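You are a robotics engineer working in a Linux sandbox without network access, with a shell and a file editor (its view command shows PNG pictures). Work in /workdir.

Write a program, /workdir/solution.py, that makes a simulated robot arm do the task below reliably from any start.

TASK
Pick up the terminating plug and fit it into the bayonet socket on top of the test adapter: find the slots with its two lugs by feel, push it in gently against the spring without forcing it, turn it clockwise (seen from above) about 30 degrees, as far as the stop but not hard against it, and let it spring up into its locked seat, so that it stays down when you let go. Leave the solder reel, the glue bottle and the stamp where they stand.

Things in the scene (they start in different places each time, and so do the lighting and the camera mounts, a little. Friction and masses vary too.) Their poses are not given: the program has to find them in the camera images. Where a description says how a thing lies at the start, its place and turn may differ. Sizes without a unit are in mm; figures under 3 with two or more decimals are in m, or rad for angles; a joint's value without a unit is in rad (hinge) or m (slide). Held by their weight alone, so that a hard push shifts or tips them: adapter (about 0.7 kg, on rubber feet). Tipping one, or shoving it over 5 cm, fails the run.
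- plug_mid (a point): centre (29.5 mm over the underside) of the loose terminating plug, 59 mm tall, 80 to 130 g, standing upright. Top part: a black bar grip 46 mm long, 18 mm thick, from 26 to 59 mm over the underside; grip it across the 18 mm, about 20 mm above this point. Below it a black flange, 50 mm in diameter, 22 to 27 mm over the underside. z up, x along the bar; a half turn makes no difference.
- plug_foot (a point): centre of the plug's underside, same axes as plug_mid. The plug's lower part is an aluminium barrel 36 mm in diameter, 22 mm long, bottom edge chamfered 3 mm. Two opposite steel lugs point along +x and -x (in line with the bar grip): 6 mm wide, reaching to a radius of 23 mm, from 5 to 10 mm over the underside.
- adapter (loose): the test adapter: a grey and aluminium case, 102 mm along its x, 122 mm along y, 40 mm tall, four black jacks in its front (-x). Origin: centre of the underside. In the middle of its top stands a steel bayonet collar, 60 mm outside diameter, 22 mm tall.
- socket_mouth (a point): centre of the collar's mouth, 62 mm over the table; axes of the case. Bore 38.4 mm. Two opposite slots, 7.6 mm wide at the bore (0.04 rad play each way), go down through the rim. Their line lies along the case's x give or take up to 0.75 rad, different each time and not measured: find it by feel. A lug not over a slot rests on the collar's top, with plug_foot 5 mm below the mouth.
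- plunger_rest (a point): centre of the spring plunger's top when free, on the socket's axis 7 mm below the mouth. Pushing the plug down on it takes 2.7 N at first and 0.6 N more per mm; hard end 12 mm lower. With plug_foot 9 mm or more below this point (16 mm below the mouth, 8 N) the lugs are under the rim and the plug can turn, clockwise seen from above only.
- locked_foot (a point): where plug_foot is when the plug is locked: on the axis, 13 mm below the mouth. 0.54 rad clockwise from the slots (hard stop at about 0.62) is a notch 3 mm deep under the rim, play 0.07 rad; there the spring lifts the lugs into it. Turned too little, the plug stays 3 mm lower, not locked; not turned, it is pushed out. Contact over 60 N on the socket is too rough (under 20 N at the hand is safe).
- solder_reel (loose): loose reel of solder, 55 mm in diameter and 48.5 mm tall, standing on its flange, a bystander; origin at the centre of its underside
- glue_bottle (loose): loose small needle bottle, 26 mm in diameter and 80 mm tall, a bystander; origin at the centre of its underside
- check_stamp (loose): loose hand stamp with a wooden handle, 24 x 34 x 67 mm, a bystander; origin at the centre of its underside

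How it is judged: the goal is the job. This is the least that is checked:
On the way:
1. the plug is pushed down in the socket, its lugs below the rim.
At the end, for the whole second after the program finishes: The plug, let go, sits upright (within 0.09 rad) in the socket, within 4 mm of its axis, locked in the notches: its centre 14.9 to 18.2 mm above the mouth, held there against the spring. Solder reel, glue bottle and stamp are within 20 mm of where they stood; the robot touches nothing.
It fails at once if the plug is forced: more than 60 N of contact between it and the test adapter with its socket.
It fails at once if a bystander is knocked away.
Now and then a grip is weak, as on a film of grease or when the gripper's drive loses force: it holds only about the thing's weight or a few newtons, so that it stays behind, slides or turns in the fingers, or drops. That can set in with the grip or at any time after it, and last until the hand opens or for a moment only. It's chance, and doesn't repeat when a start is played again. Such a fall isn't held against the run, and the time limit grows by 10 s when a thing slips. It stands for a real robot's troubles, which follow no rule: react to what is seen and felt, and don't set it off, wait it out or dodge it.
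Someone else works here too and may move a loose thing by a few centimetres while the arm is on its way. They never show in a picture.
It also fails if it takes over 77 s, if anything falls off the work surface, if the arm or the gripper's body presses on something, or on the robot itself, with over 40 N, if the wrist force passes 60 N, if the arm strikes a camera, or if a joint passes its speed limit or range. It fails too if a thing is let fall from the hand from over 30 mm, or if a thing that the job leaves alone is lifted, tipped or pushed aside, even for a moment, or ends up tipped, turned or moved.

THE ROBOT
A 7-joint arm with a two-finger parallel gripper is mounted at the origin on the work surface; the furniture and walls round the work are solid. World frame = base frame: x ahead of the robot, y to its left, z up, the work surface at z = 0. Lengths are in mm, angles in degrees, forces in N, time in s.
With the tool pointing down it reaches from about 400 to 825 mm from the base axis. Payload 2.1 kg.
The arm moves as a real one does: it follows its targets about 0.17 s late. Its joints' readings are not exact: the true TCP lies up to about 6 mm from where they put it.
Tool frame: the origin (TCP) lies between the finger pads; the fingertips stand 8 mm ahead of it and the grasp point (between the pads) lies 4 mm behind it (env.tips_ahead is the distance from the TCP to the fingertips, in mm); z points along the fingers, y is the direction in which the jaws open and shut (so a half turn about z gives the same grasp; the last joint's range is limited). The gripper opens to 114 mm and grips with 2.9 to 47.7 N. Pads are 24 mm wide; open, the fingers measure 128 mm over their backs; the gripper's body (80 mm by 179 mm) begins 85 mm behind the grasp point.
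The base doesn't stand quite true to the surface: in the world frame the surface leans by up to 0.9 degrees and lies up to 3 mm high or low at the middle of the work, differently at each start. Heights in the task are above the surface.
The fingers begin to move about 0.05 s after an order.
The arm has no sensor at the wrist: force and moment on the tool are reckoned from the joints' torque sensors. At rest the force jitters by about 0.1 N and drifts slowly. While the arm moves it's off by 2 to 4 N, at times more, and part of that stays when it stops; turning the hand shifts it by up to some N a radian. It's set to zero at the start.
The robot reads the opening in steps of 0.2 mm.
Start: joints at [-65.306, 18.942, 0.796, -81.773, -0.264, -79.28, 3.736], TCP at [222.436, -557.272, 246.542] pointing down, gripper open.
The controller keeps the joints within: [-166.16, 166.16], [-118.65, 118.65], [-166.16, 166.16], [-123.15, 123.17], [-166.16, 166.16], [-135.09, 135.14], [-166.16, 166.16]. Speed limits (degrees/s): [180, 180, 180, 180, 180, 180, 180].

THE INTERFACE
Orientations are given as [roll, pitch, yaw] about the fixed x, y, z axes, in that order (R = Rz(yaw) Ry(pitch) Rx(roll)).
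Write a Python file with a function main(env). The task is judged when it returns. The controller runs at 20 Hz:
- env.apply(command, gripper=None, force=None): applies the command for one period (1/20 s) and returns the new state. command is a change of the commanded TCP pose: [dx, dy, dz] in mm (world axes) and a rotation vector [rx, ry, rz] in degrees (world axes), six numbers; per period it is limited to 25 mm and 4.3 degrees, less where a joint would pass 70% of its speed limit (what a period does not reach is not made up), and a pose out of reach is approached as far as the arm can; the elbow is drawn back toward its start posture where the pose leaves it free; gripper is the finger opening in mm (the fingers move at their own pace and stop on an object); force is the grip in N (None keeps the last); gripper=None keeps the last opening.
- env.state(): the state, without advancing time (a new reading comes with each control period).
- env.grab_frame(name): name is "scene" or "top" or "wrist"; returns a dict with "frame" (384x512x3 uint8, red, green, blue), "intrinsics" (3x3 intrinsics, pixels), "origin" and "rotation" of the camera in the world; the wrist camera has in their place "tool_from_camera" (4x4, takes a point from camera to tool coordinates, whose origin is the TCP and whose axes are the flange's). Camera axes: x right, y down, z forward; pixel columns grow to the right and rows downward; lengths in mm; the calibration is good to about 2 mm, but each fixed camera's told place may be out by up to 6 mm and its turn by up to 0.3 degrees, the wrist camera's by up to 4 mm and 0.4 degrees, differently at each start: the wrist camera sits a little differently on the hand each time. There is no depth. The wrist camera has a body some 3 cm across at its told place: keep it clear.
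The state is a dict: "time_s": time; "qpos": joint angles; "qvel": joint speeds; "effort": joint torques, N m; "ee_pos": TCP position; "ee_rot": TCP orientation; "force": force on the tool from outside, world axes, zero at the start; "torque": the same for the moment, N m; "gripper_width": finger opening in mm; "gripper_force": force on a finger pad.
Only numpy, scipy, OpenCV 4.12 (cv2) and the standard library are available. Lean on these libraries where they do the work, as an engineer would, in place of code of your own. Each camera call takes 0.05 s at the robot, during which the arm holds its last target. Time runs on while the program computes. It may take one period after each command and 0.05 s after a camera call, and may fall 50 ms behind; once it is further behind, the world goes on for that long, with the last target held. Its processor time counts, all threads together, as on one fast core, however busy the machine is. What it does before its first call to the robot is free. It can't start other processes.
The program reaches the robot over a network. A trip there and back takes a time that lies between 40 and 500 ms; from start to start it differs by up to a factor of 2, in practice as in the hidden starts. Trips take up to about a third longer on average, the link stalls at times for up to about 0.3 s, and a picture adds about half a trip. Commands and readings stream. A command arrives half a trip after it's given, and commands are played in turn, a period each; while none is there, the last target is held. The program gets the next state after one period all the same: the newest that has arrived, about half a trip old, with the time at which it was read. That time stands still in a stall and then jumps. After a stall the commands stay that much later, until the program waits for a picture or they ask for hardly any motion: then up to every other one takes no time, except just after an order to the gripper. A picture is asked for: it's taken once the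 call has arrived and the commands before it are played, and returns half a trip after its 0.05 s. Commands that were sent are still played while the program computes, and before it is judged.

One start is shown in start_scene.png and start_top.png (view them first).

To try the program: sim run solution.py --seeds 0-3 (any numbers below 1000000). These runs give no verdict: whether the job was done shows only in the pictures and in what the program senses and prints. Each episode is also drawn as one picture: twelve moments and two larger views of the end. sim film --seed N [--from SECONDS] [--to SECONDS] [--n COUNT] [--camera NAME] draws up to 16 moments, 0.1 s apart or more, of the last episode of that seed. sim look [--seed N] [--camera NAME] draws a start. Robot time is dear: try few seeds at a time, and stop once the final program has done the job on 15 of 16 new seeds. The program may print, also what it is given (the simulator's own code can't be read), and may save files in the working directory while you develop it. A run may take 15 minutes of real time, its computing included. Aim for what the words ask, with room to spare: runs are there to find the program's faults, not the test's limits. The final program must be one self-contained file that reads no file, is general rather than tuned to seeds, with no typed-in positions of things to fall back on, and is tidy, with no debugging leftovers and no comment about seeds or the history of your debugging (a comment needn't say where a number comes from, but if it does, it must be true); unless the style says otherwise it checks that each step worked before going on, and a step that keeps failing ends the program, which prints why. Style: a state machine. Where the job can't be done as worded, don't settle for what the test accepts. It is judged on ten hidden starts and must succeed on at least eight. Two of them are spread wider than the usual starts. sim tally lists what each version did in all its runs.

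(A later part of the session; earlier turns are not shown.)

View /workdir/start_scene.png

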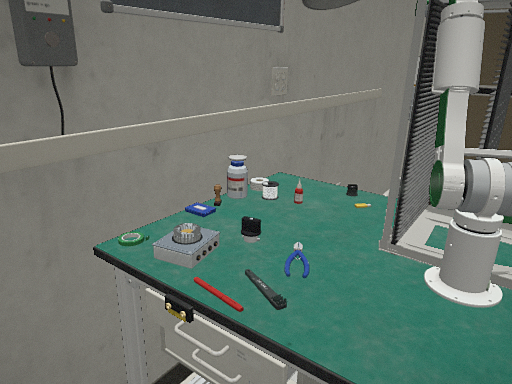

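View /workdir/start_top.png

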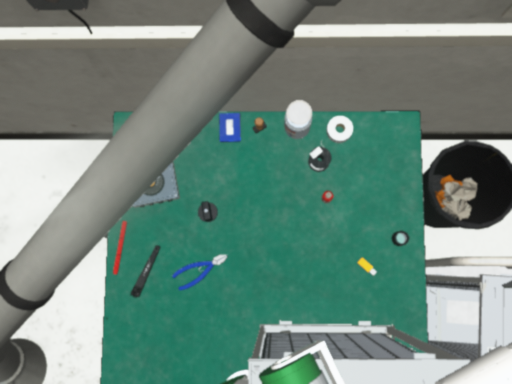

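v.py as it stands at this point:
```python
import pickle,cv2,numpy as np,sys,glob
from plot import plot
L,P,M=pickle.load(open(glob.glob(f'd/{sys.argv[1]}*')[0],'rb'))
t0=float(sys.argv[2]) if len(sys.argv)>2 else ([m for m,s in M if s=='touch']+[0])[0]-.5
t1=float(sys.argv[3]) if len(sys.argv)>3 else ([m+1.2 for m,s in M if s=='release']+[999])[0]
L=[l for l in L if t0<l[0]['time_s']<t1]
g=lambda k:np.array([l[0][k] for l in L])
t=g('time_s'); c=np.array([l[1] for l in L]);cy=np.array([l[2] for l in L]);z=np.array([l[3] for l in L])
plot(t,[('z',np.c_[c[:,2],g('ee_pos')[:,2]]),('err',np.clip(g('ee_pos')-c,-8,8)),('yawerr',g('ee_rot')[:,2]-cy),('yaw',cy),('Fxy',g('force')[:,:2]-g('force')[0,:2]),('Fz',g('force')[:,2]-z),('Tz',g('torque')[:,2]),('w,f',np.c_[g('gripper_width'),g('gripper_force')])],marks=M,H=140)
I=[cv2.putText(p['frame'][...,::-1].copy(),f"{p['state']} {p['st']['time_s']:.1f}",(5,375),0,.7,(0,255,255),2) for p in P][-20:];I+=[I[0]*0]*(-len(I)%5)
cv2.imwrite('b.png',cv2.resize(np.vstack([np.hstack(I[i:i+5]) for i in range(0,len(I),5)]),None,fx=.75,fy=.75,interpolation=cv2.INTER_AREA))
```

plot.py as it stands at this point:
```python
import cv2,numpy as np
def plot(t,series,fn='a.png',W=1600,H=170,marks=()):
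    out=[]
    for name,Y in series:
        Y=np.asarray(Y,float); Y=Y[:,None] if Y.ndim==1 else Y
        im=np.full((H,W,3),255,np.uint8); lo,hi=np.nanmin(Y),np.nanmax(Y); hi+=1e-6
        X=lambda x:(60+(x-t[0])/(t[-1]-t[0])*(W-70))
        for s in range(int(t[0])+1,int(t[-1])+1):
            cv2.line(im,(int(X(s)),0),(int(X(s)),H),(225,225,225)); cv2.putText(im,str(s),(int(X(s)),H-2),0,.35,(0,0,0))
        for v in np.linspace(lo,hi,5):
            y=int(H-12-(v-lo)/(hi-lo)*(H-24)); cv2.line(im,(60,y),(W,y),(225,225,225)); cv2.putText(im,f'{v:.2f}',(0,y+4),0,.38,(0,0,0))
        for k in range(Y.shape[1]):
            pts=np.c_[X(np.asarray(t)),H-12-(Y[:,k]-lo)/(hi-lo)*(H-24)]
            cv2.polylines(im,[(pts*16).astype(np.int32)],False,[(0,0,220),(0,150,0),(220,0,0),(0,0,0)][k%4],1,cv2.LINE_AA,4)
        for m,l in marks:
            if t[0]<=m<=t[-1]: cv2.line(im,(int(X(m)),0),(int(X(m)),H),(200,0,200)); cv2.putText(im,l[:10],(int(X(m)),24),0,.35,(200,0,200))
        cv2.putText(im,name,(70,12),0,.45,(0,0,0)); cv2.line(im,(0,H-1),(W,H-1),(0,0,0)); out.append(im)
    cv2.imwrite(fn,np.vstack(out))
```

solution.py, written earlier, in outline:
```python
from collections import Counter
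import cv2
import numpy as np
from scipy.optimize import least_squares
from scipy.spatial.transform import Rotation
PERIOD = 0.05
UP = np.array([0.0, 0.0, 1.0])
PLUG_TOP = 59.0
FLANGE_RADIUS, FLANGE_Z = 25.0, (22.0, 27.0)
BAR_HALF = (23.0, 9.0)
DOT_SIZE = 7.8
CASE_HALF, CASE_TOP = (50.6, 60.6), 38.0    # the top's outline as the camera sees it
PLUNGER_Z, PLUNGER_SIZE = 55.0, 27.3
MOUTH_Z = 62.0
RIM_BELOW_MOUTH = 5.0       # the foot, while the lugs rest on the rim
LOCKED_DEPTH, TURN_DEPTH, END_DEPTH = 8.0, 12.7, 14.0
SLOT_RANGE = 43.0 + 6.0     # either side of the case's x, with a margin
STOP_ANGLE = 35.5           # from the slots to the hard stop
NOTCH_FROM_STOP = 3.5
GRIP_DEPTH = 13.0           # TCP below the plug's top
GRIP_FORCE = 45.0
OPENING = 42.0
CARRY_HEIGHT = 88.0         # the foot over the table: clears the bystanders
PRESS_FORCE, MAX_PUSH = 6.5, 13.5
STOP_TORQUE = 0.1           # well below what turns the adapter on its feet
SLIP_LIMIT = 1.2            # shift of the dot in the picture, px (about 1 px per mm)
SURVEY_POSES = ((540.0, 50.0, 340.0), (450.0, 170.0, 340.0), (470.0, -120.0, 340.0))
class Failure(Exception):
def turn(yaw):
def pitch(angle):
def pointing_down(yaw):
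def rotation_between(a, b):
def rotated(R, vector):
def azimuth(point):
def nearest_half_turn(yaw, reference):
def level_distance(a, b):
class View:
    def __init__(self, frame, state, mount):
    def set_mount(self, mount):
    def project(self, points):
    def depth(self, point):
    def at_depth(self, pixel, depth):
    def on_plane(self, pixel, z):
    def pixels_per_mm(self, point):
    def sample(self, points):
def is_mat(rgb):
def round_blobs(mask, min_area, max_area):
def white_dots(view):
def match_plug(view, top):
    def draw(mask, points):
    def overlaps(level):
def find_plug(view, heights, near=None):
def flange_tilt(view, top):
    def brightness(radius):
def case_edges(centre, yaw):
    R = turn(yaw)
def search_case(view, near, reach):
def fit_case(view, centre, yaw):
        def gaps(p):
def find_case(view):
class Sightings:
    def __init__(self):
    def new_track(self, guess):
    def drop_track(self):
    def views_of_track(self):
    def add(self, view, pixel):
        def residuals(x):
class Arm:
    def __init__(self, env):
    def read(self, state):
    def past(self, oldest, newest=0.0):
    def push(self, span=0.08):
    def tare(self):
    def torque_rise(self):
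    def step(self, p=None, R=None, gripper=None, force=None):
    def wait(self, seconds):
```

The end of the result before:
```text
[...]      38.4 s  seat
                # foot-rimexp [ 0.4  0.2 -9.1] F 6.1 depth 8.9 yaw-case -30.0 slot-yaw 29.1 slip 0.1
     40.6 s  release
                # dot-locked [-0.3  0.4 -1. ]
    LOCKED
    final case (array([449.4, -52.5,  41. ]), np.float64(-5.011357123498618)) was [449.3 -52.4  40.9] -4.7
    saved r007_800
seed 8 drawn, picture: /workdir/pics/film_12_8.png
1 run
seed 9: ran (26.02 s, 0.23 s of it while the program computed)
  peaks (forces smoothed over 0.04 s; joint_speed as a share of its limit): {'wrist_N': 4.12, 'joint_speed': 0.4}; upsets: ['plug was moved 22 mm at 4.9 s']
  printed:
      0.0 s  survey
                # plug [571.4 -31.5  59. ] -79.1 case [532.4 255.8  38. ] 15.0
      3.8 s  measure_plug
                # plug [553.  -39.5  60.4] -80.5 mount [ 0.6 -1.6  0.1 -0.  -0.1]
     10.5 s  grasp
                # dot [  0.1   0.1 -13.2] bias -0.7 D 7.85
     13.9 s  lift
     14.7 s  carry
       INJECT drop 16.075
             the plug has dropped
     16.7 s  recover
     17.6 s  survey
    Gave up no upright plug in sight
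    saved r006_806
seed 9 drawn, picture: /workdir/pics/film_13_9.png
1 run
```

```bash
cd /workdir; python3 v.py r009 35; cp a.png a1.png; python3 v.py r006 0; cp b.png b1.png; python3 v.py r008 30
```

View /workdir/a.png

View /workdir/b.png

View /workdir/a1.png

View /workdir/b1.png

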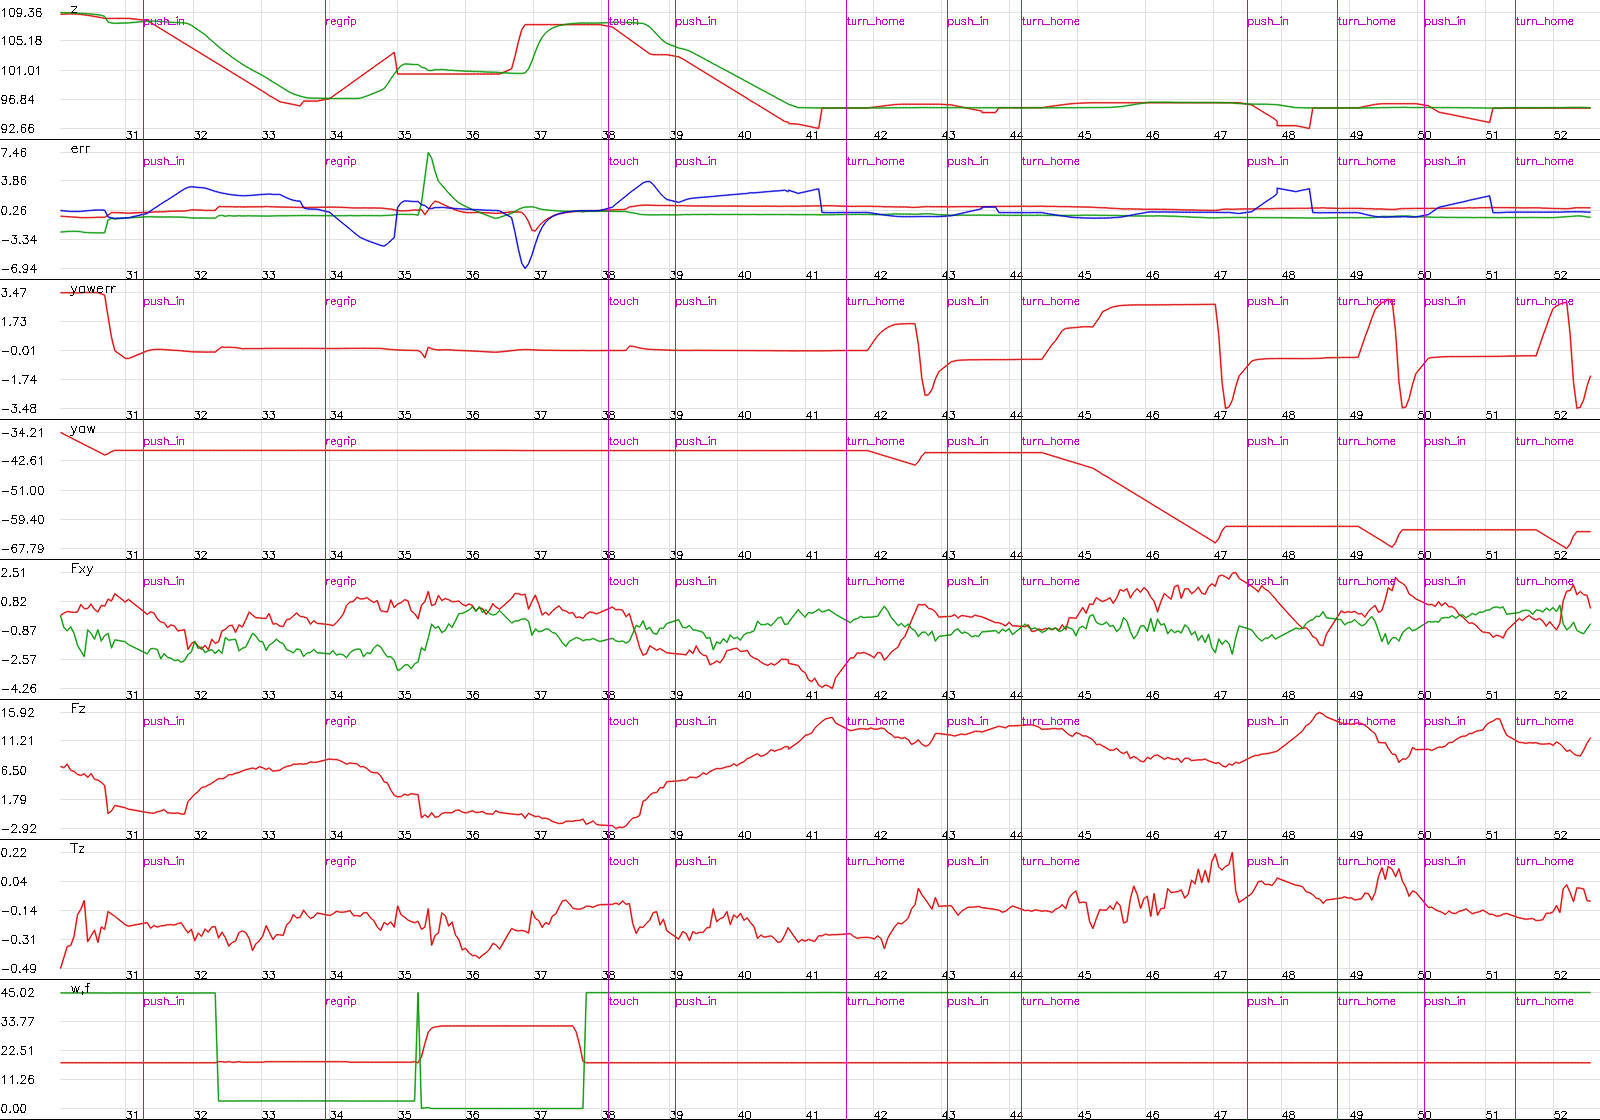

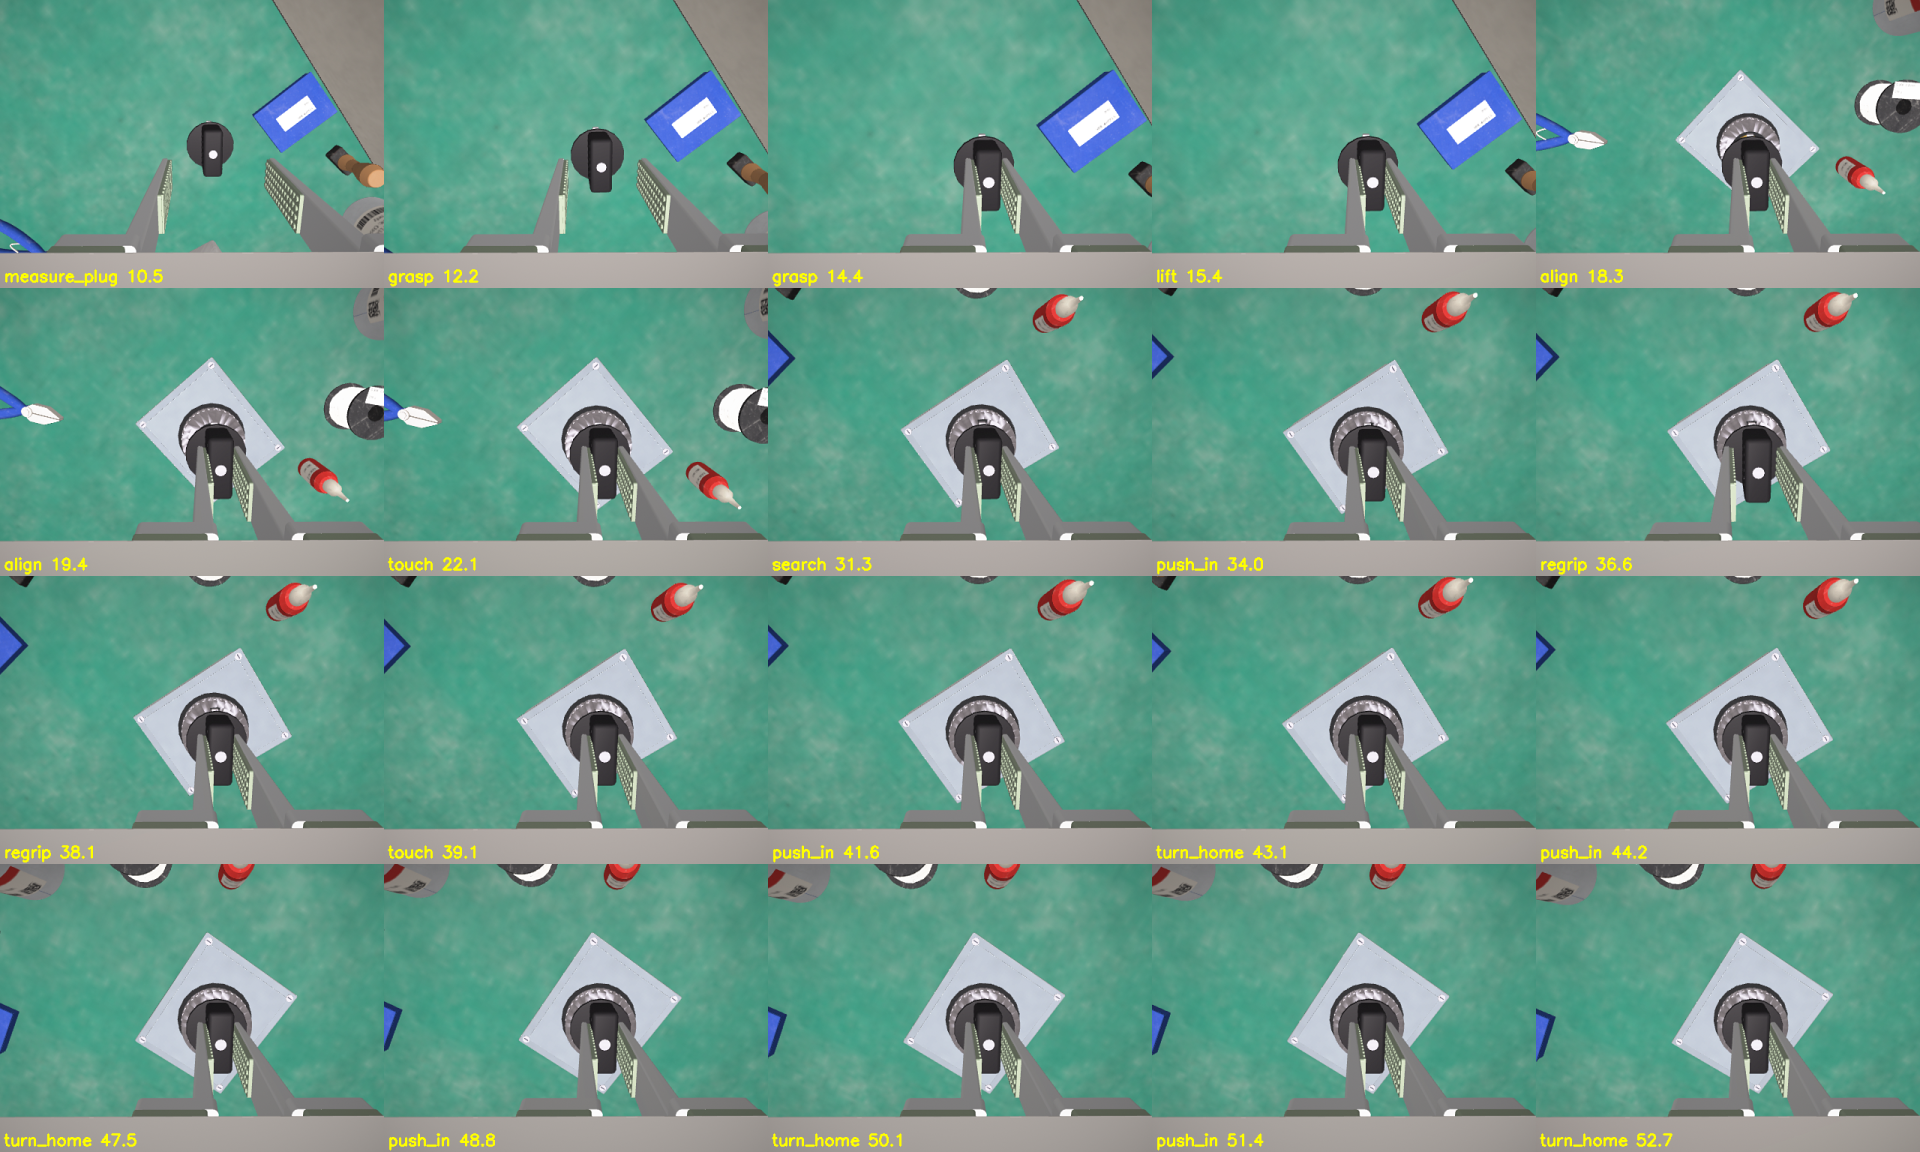

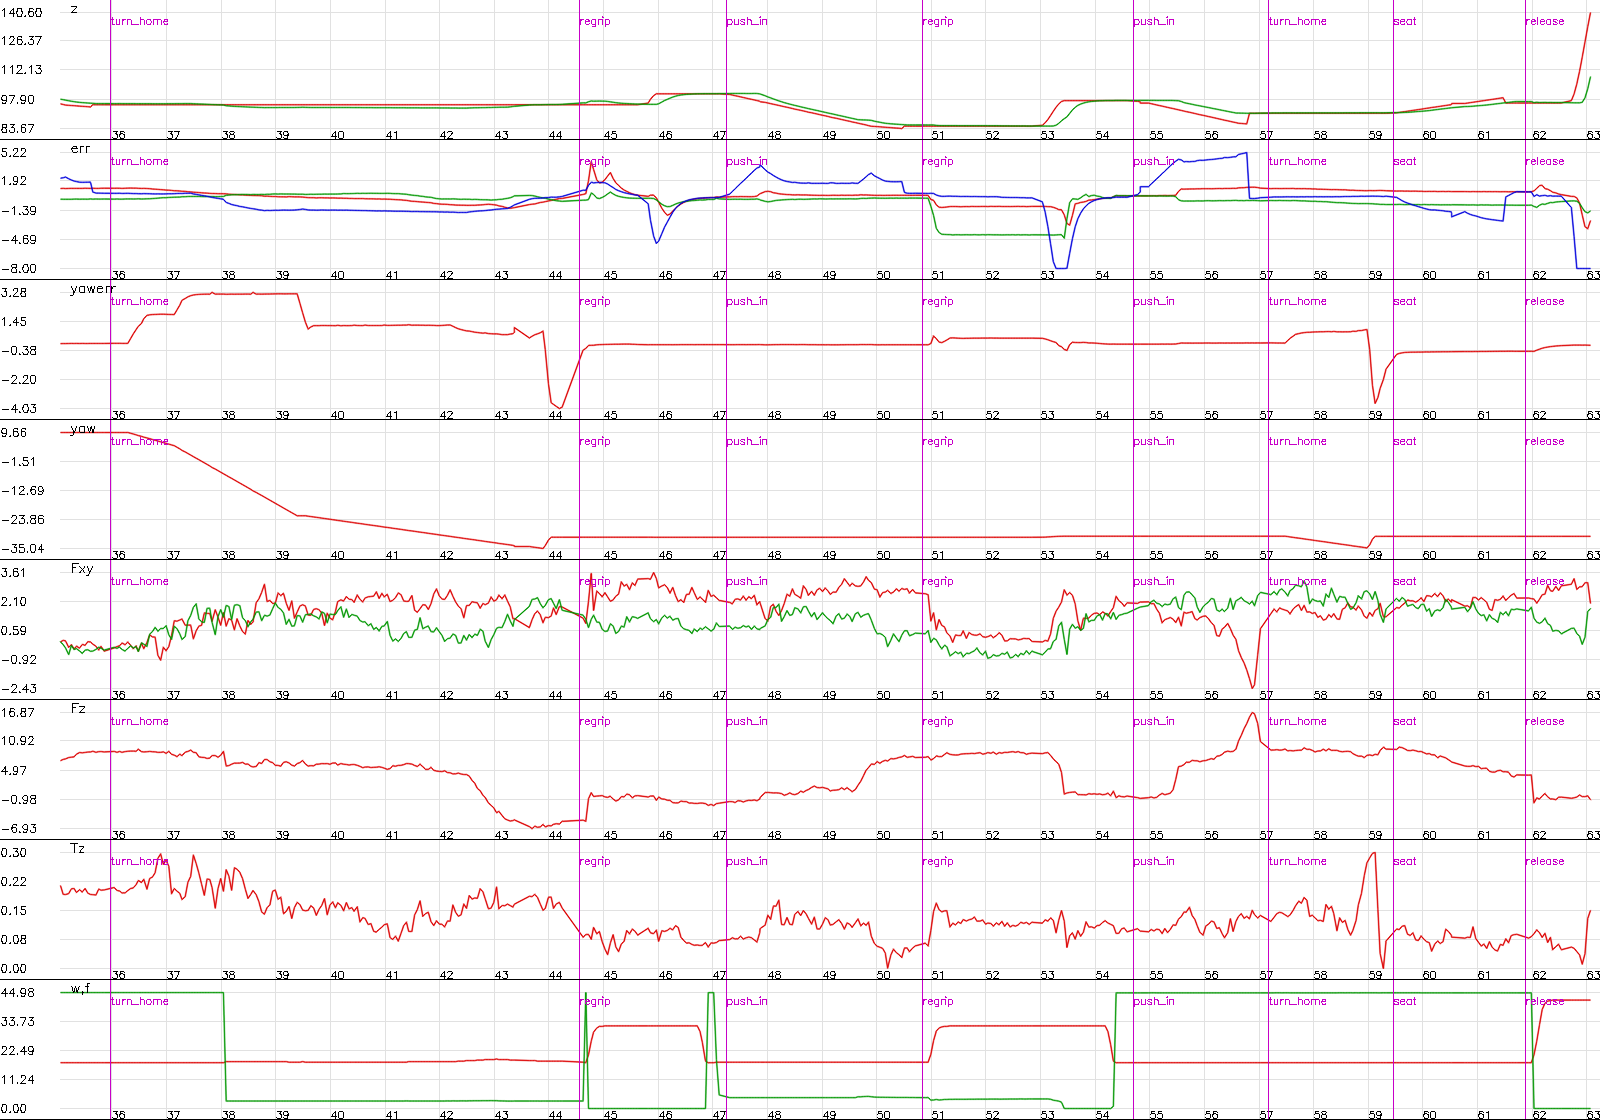

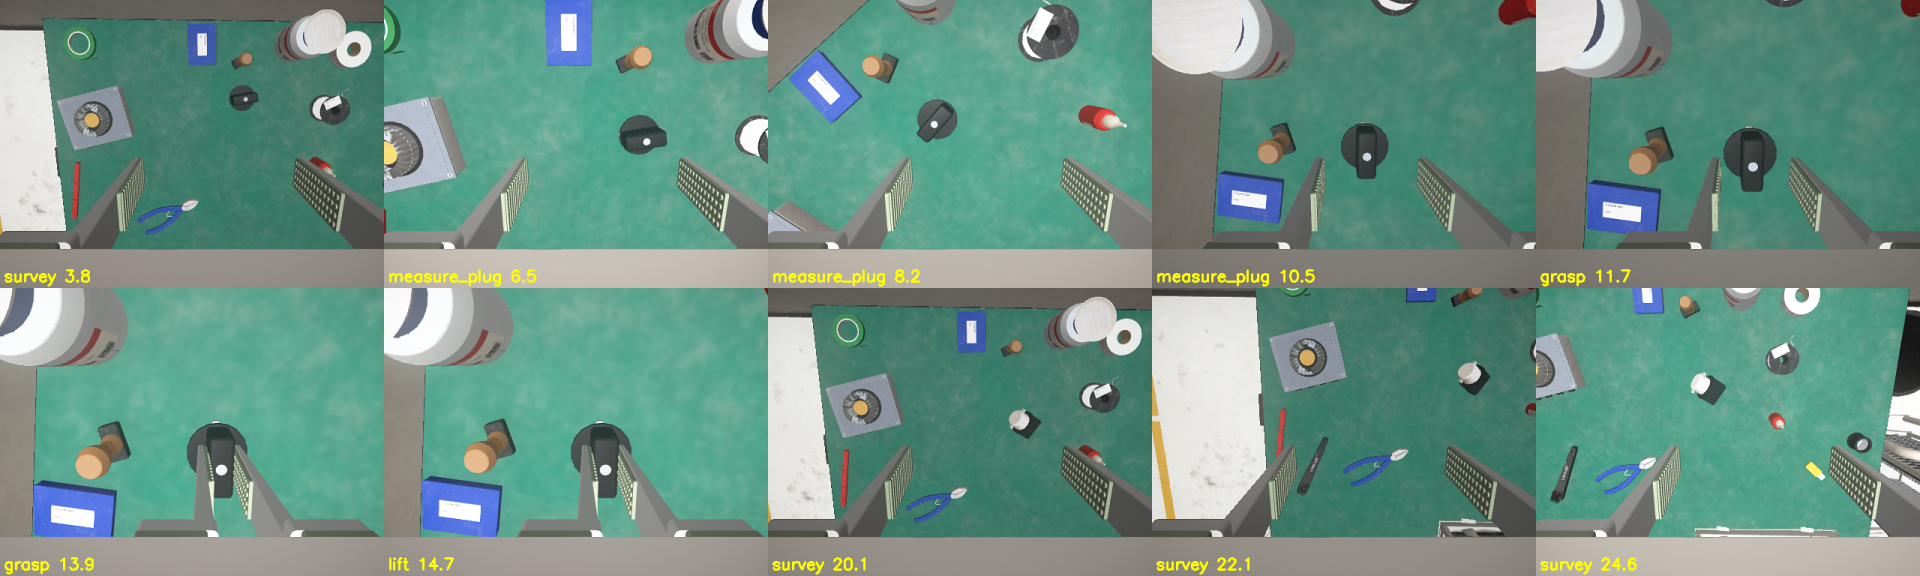

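```bash
cd /workdir; cat > t5.py <<'E'
import pickle,glob,numpy as np,cv2
from plot import plot
ims=[]
for fn in sorted(glob.glob('d/r*')):
    L,P,M=pickle.load(open(fn,'rb'))
    k=[i for i,m in enumerate(M) if m[1]=='turn_home']
    if not k: continue
    k=k[1] if 'r008' in fn else k[0]
    L=[l for l in L if M[k][0]<l[0]['time_s']<M[k+1][0]]
    g=lambda k:np.array([l[0][k] for l in L]);t=g('time_s');y=g('ee_rot')[:,2]
    plot(t,[(fn+' Tz,e7',np.c_[g('torque')[:,2]-g('torque')[0,2],g('effort')[:,6]-g('effort')[0,6]]),('qvel7',np.clip(g('qvel')[:,6],-3,14))],W=660,H=150);ims.append(cv2.imread('a.png'))
ims+=[ims[0]*0]*(-len(ims)%3)
cv2.imwrite('a.png',np.vstack([np.hstack(ims[i:i+3]) for i in range(0,len(ims),3)]))
from solution import *
L,P,M=pickle.load(open(glob.glob('d/r008*')[0],'rb'))
for p in P[8:]:
    print(p['state'],p['st']['ee_rot'][2].round(1),fit_case(View(p,p['st'],p['mount']),np.array([452.2,-76.9,46.3]),-6.2))
E
python3 t5.py
```

View /workdir/a.png

```text
align 42.9 (array([452.21127691, -76.92696478,  46.26668735]), np.float64(-6.222164145358557))
touch 42.8 (array([452.31418814, -77.10395122,  46.13012764]), np.float64(-6.13993034989213))
search -39.5 (array([452.06230037, -78.09897303,  45.60272072]), np.float64(-6.136288566665411))
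push_in -39.3 (array([452.17944584, -78.12833431,  45.52078514]), np.float64(-6.401047891397699))
regrip -39.4 (array([452.04925925, -77.87675114,  45.56681659]), np.float64(-6.254438466994643))
regrip -39.5 (array([452.15632788, -78.10482247,  45.57905267]), np.float64(-6.2940665263106625))
touch -39.4 (array([452.10006881, -78.0704952 ,  45.21622878]), np.float64(-6.391817796649299))
push_in -39.5 (array([452.08945433, -78.12108486,  45.48383716]), np.float64(-6.376822007005319))
turn_home -40.8 (array([451.99230511, -78.11299125,  45.48893313]), np.float64(-6.076249918003302))
push_in -40.6 (array([452.0110618 , -78.13872879,  45.53028173]), np.float64(-6.274461726518121))
turn_home -62.1 (array([451.92237547, -78.22845407,  45.60851381]), np.float64(-5.9447983915713625))
push_in -61.8 (array([451.91489129, -78.20489283,  45.64489371]), np.float64(-6.270106537839017))
turn_home -63.0 (array([451.88410686, -78.21758282,  45.59861201]), np.float64(-5.92797054014731))
push_in -62.7 (array([451.91387251, -78.22867922,  45.57211088]), np.float64(-6.243188497443531))
turn_home -63.7 (array([451.88864048, -78.22371422,  45.62953067]), np.float64(-5.901493374890151))
```

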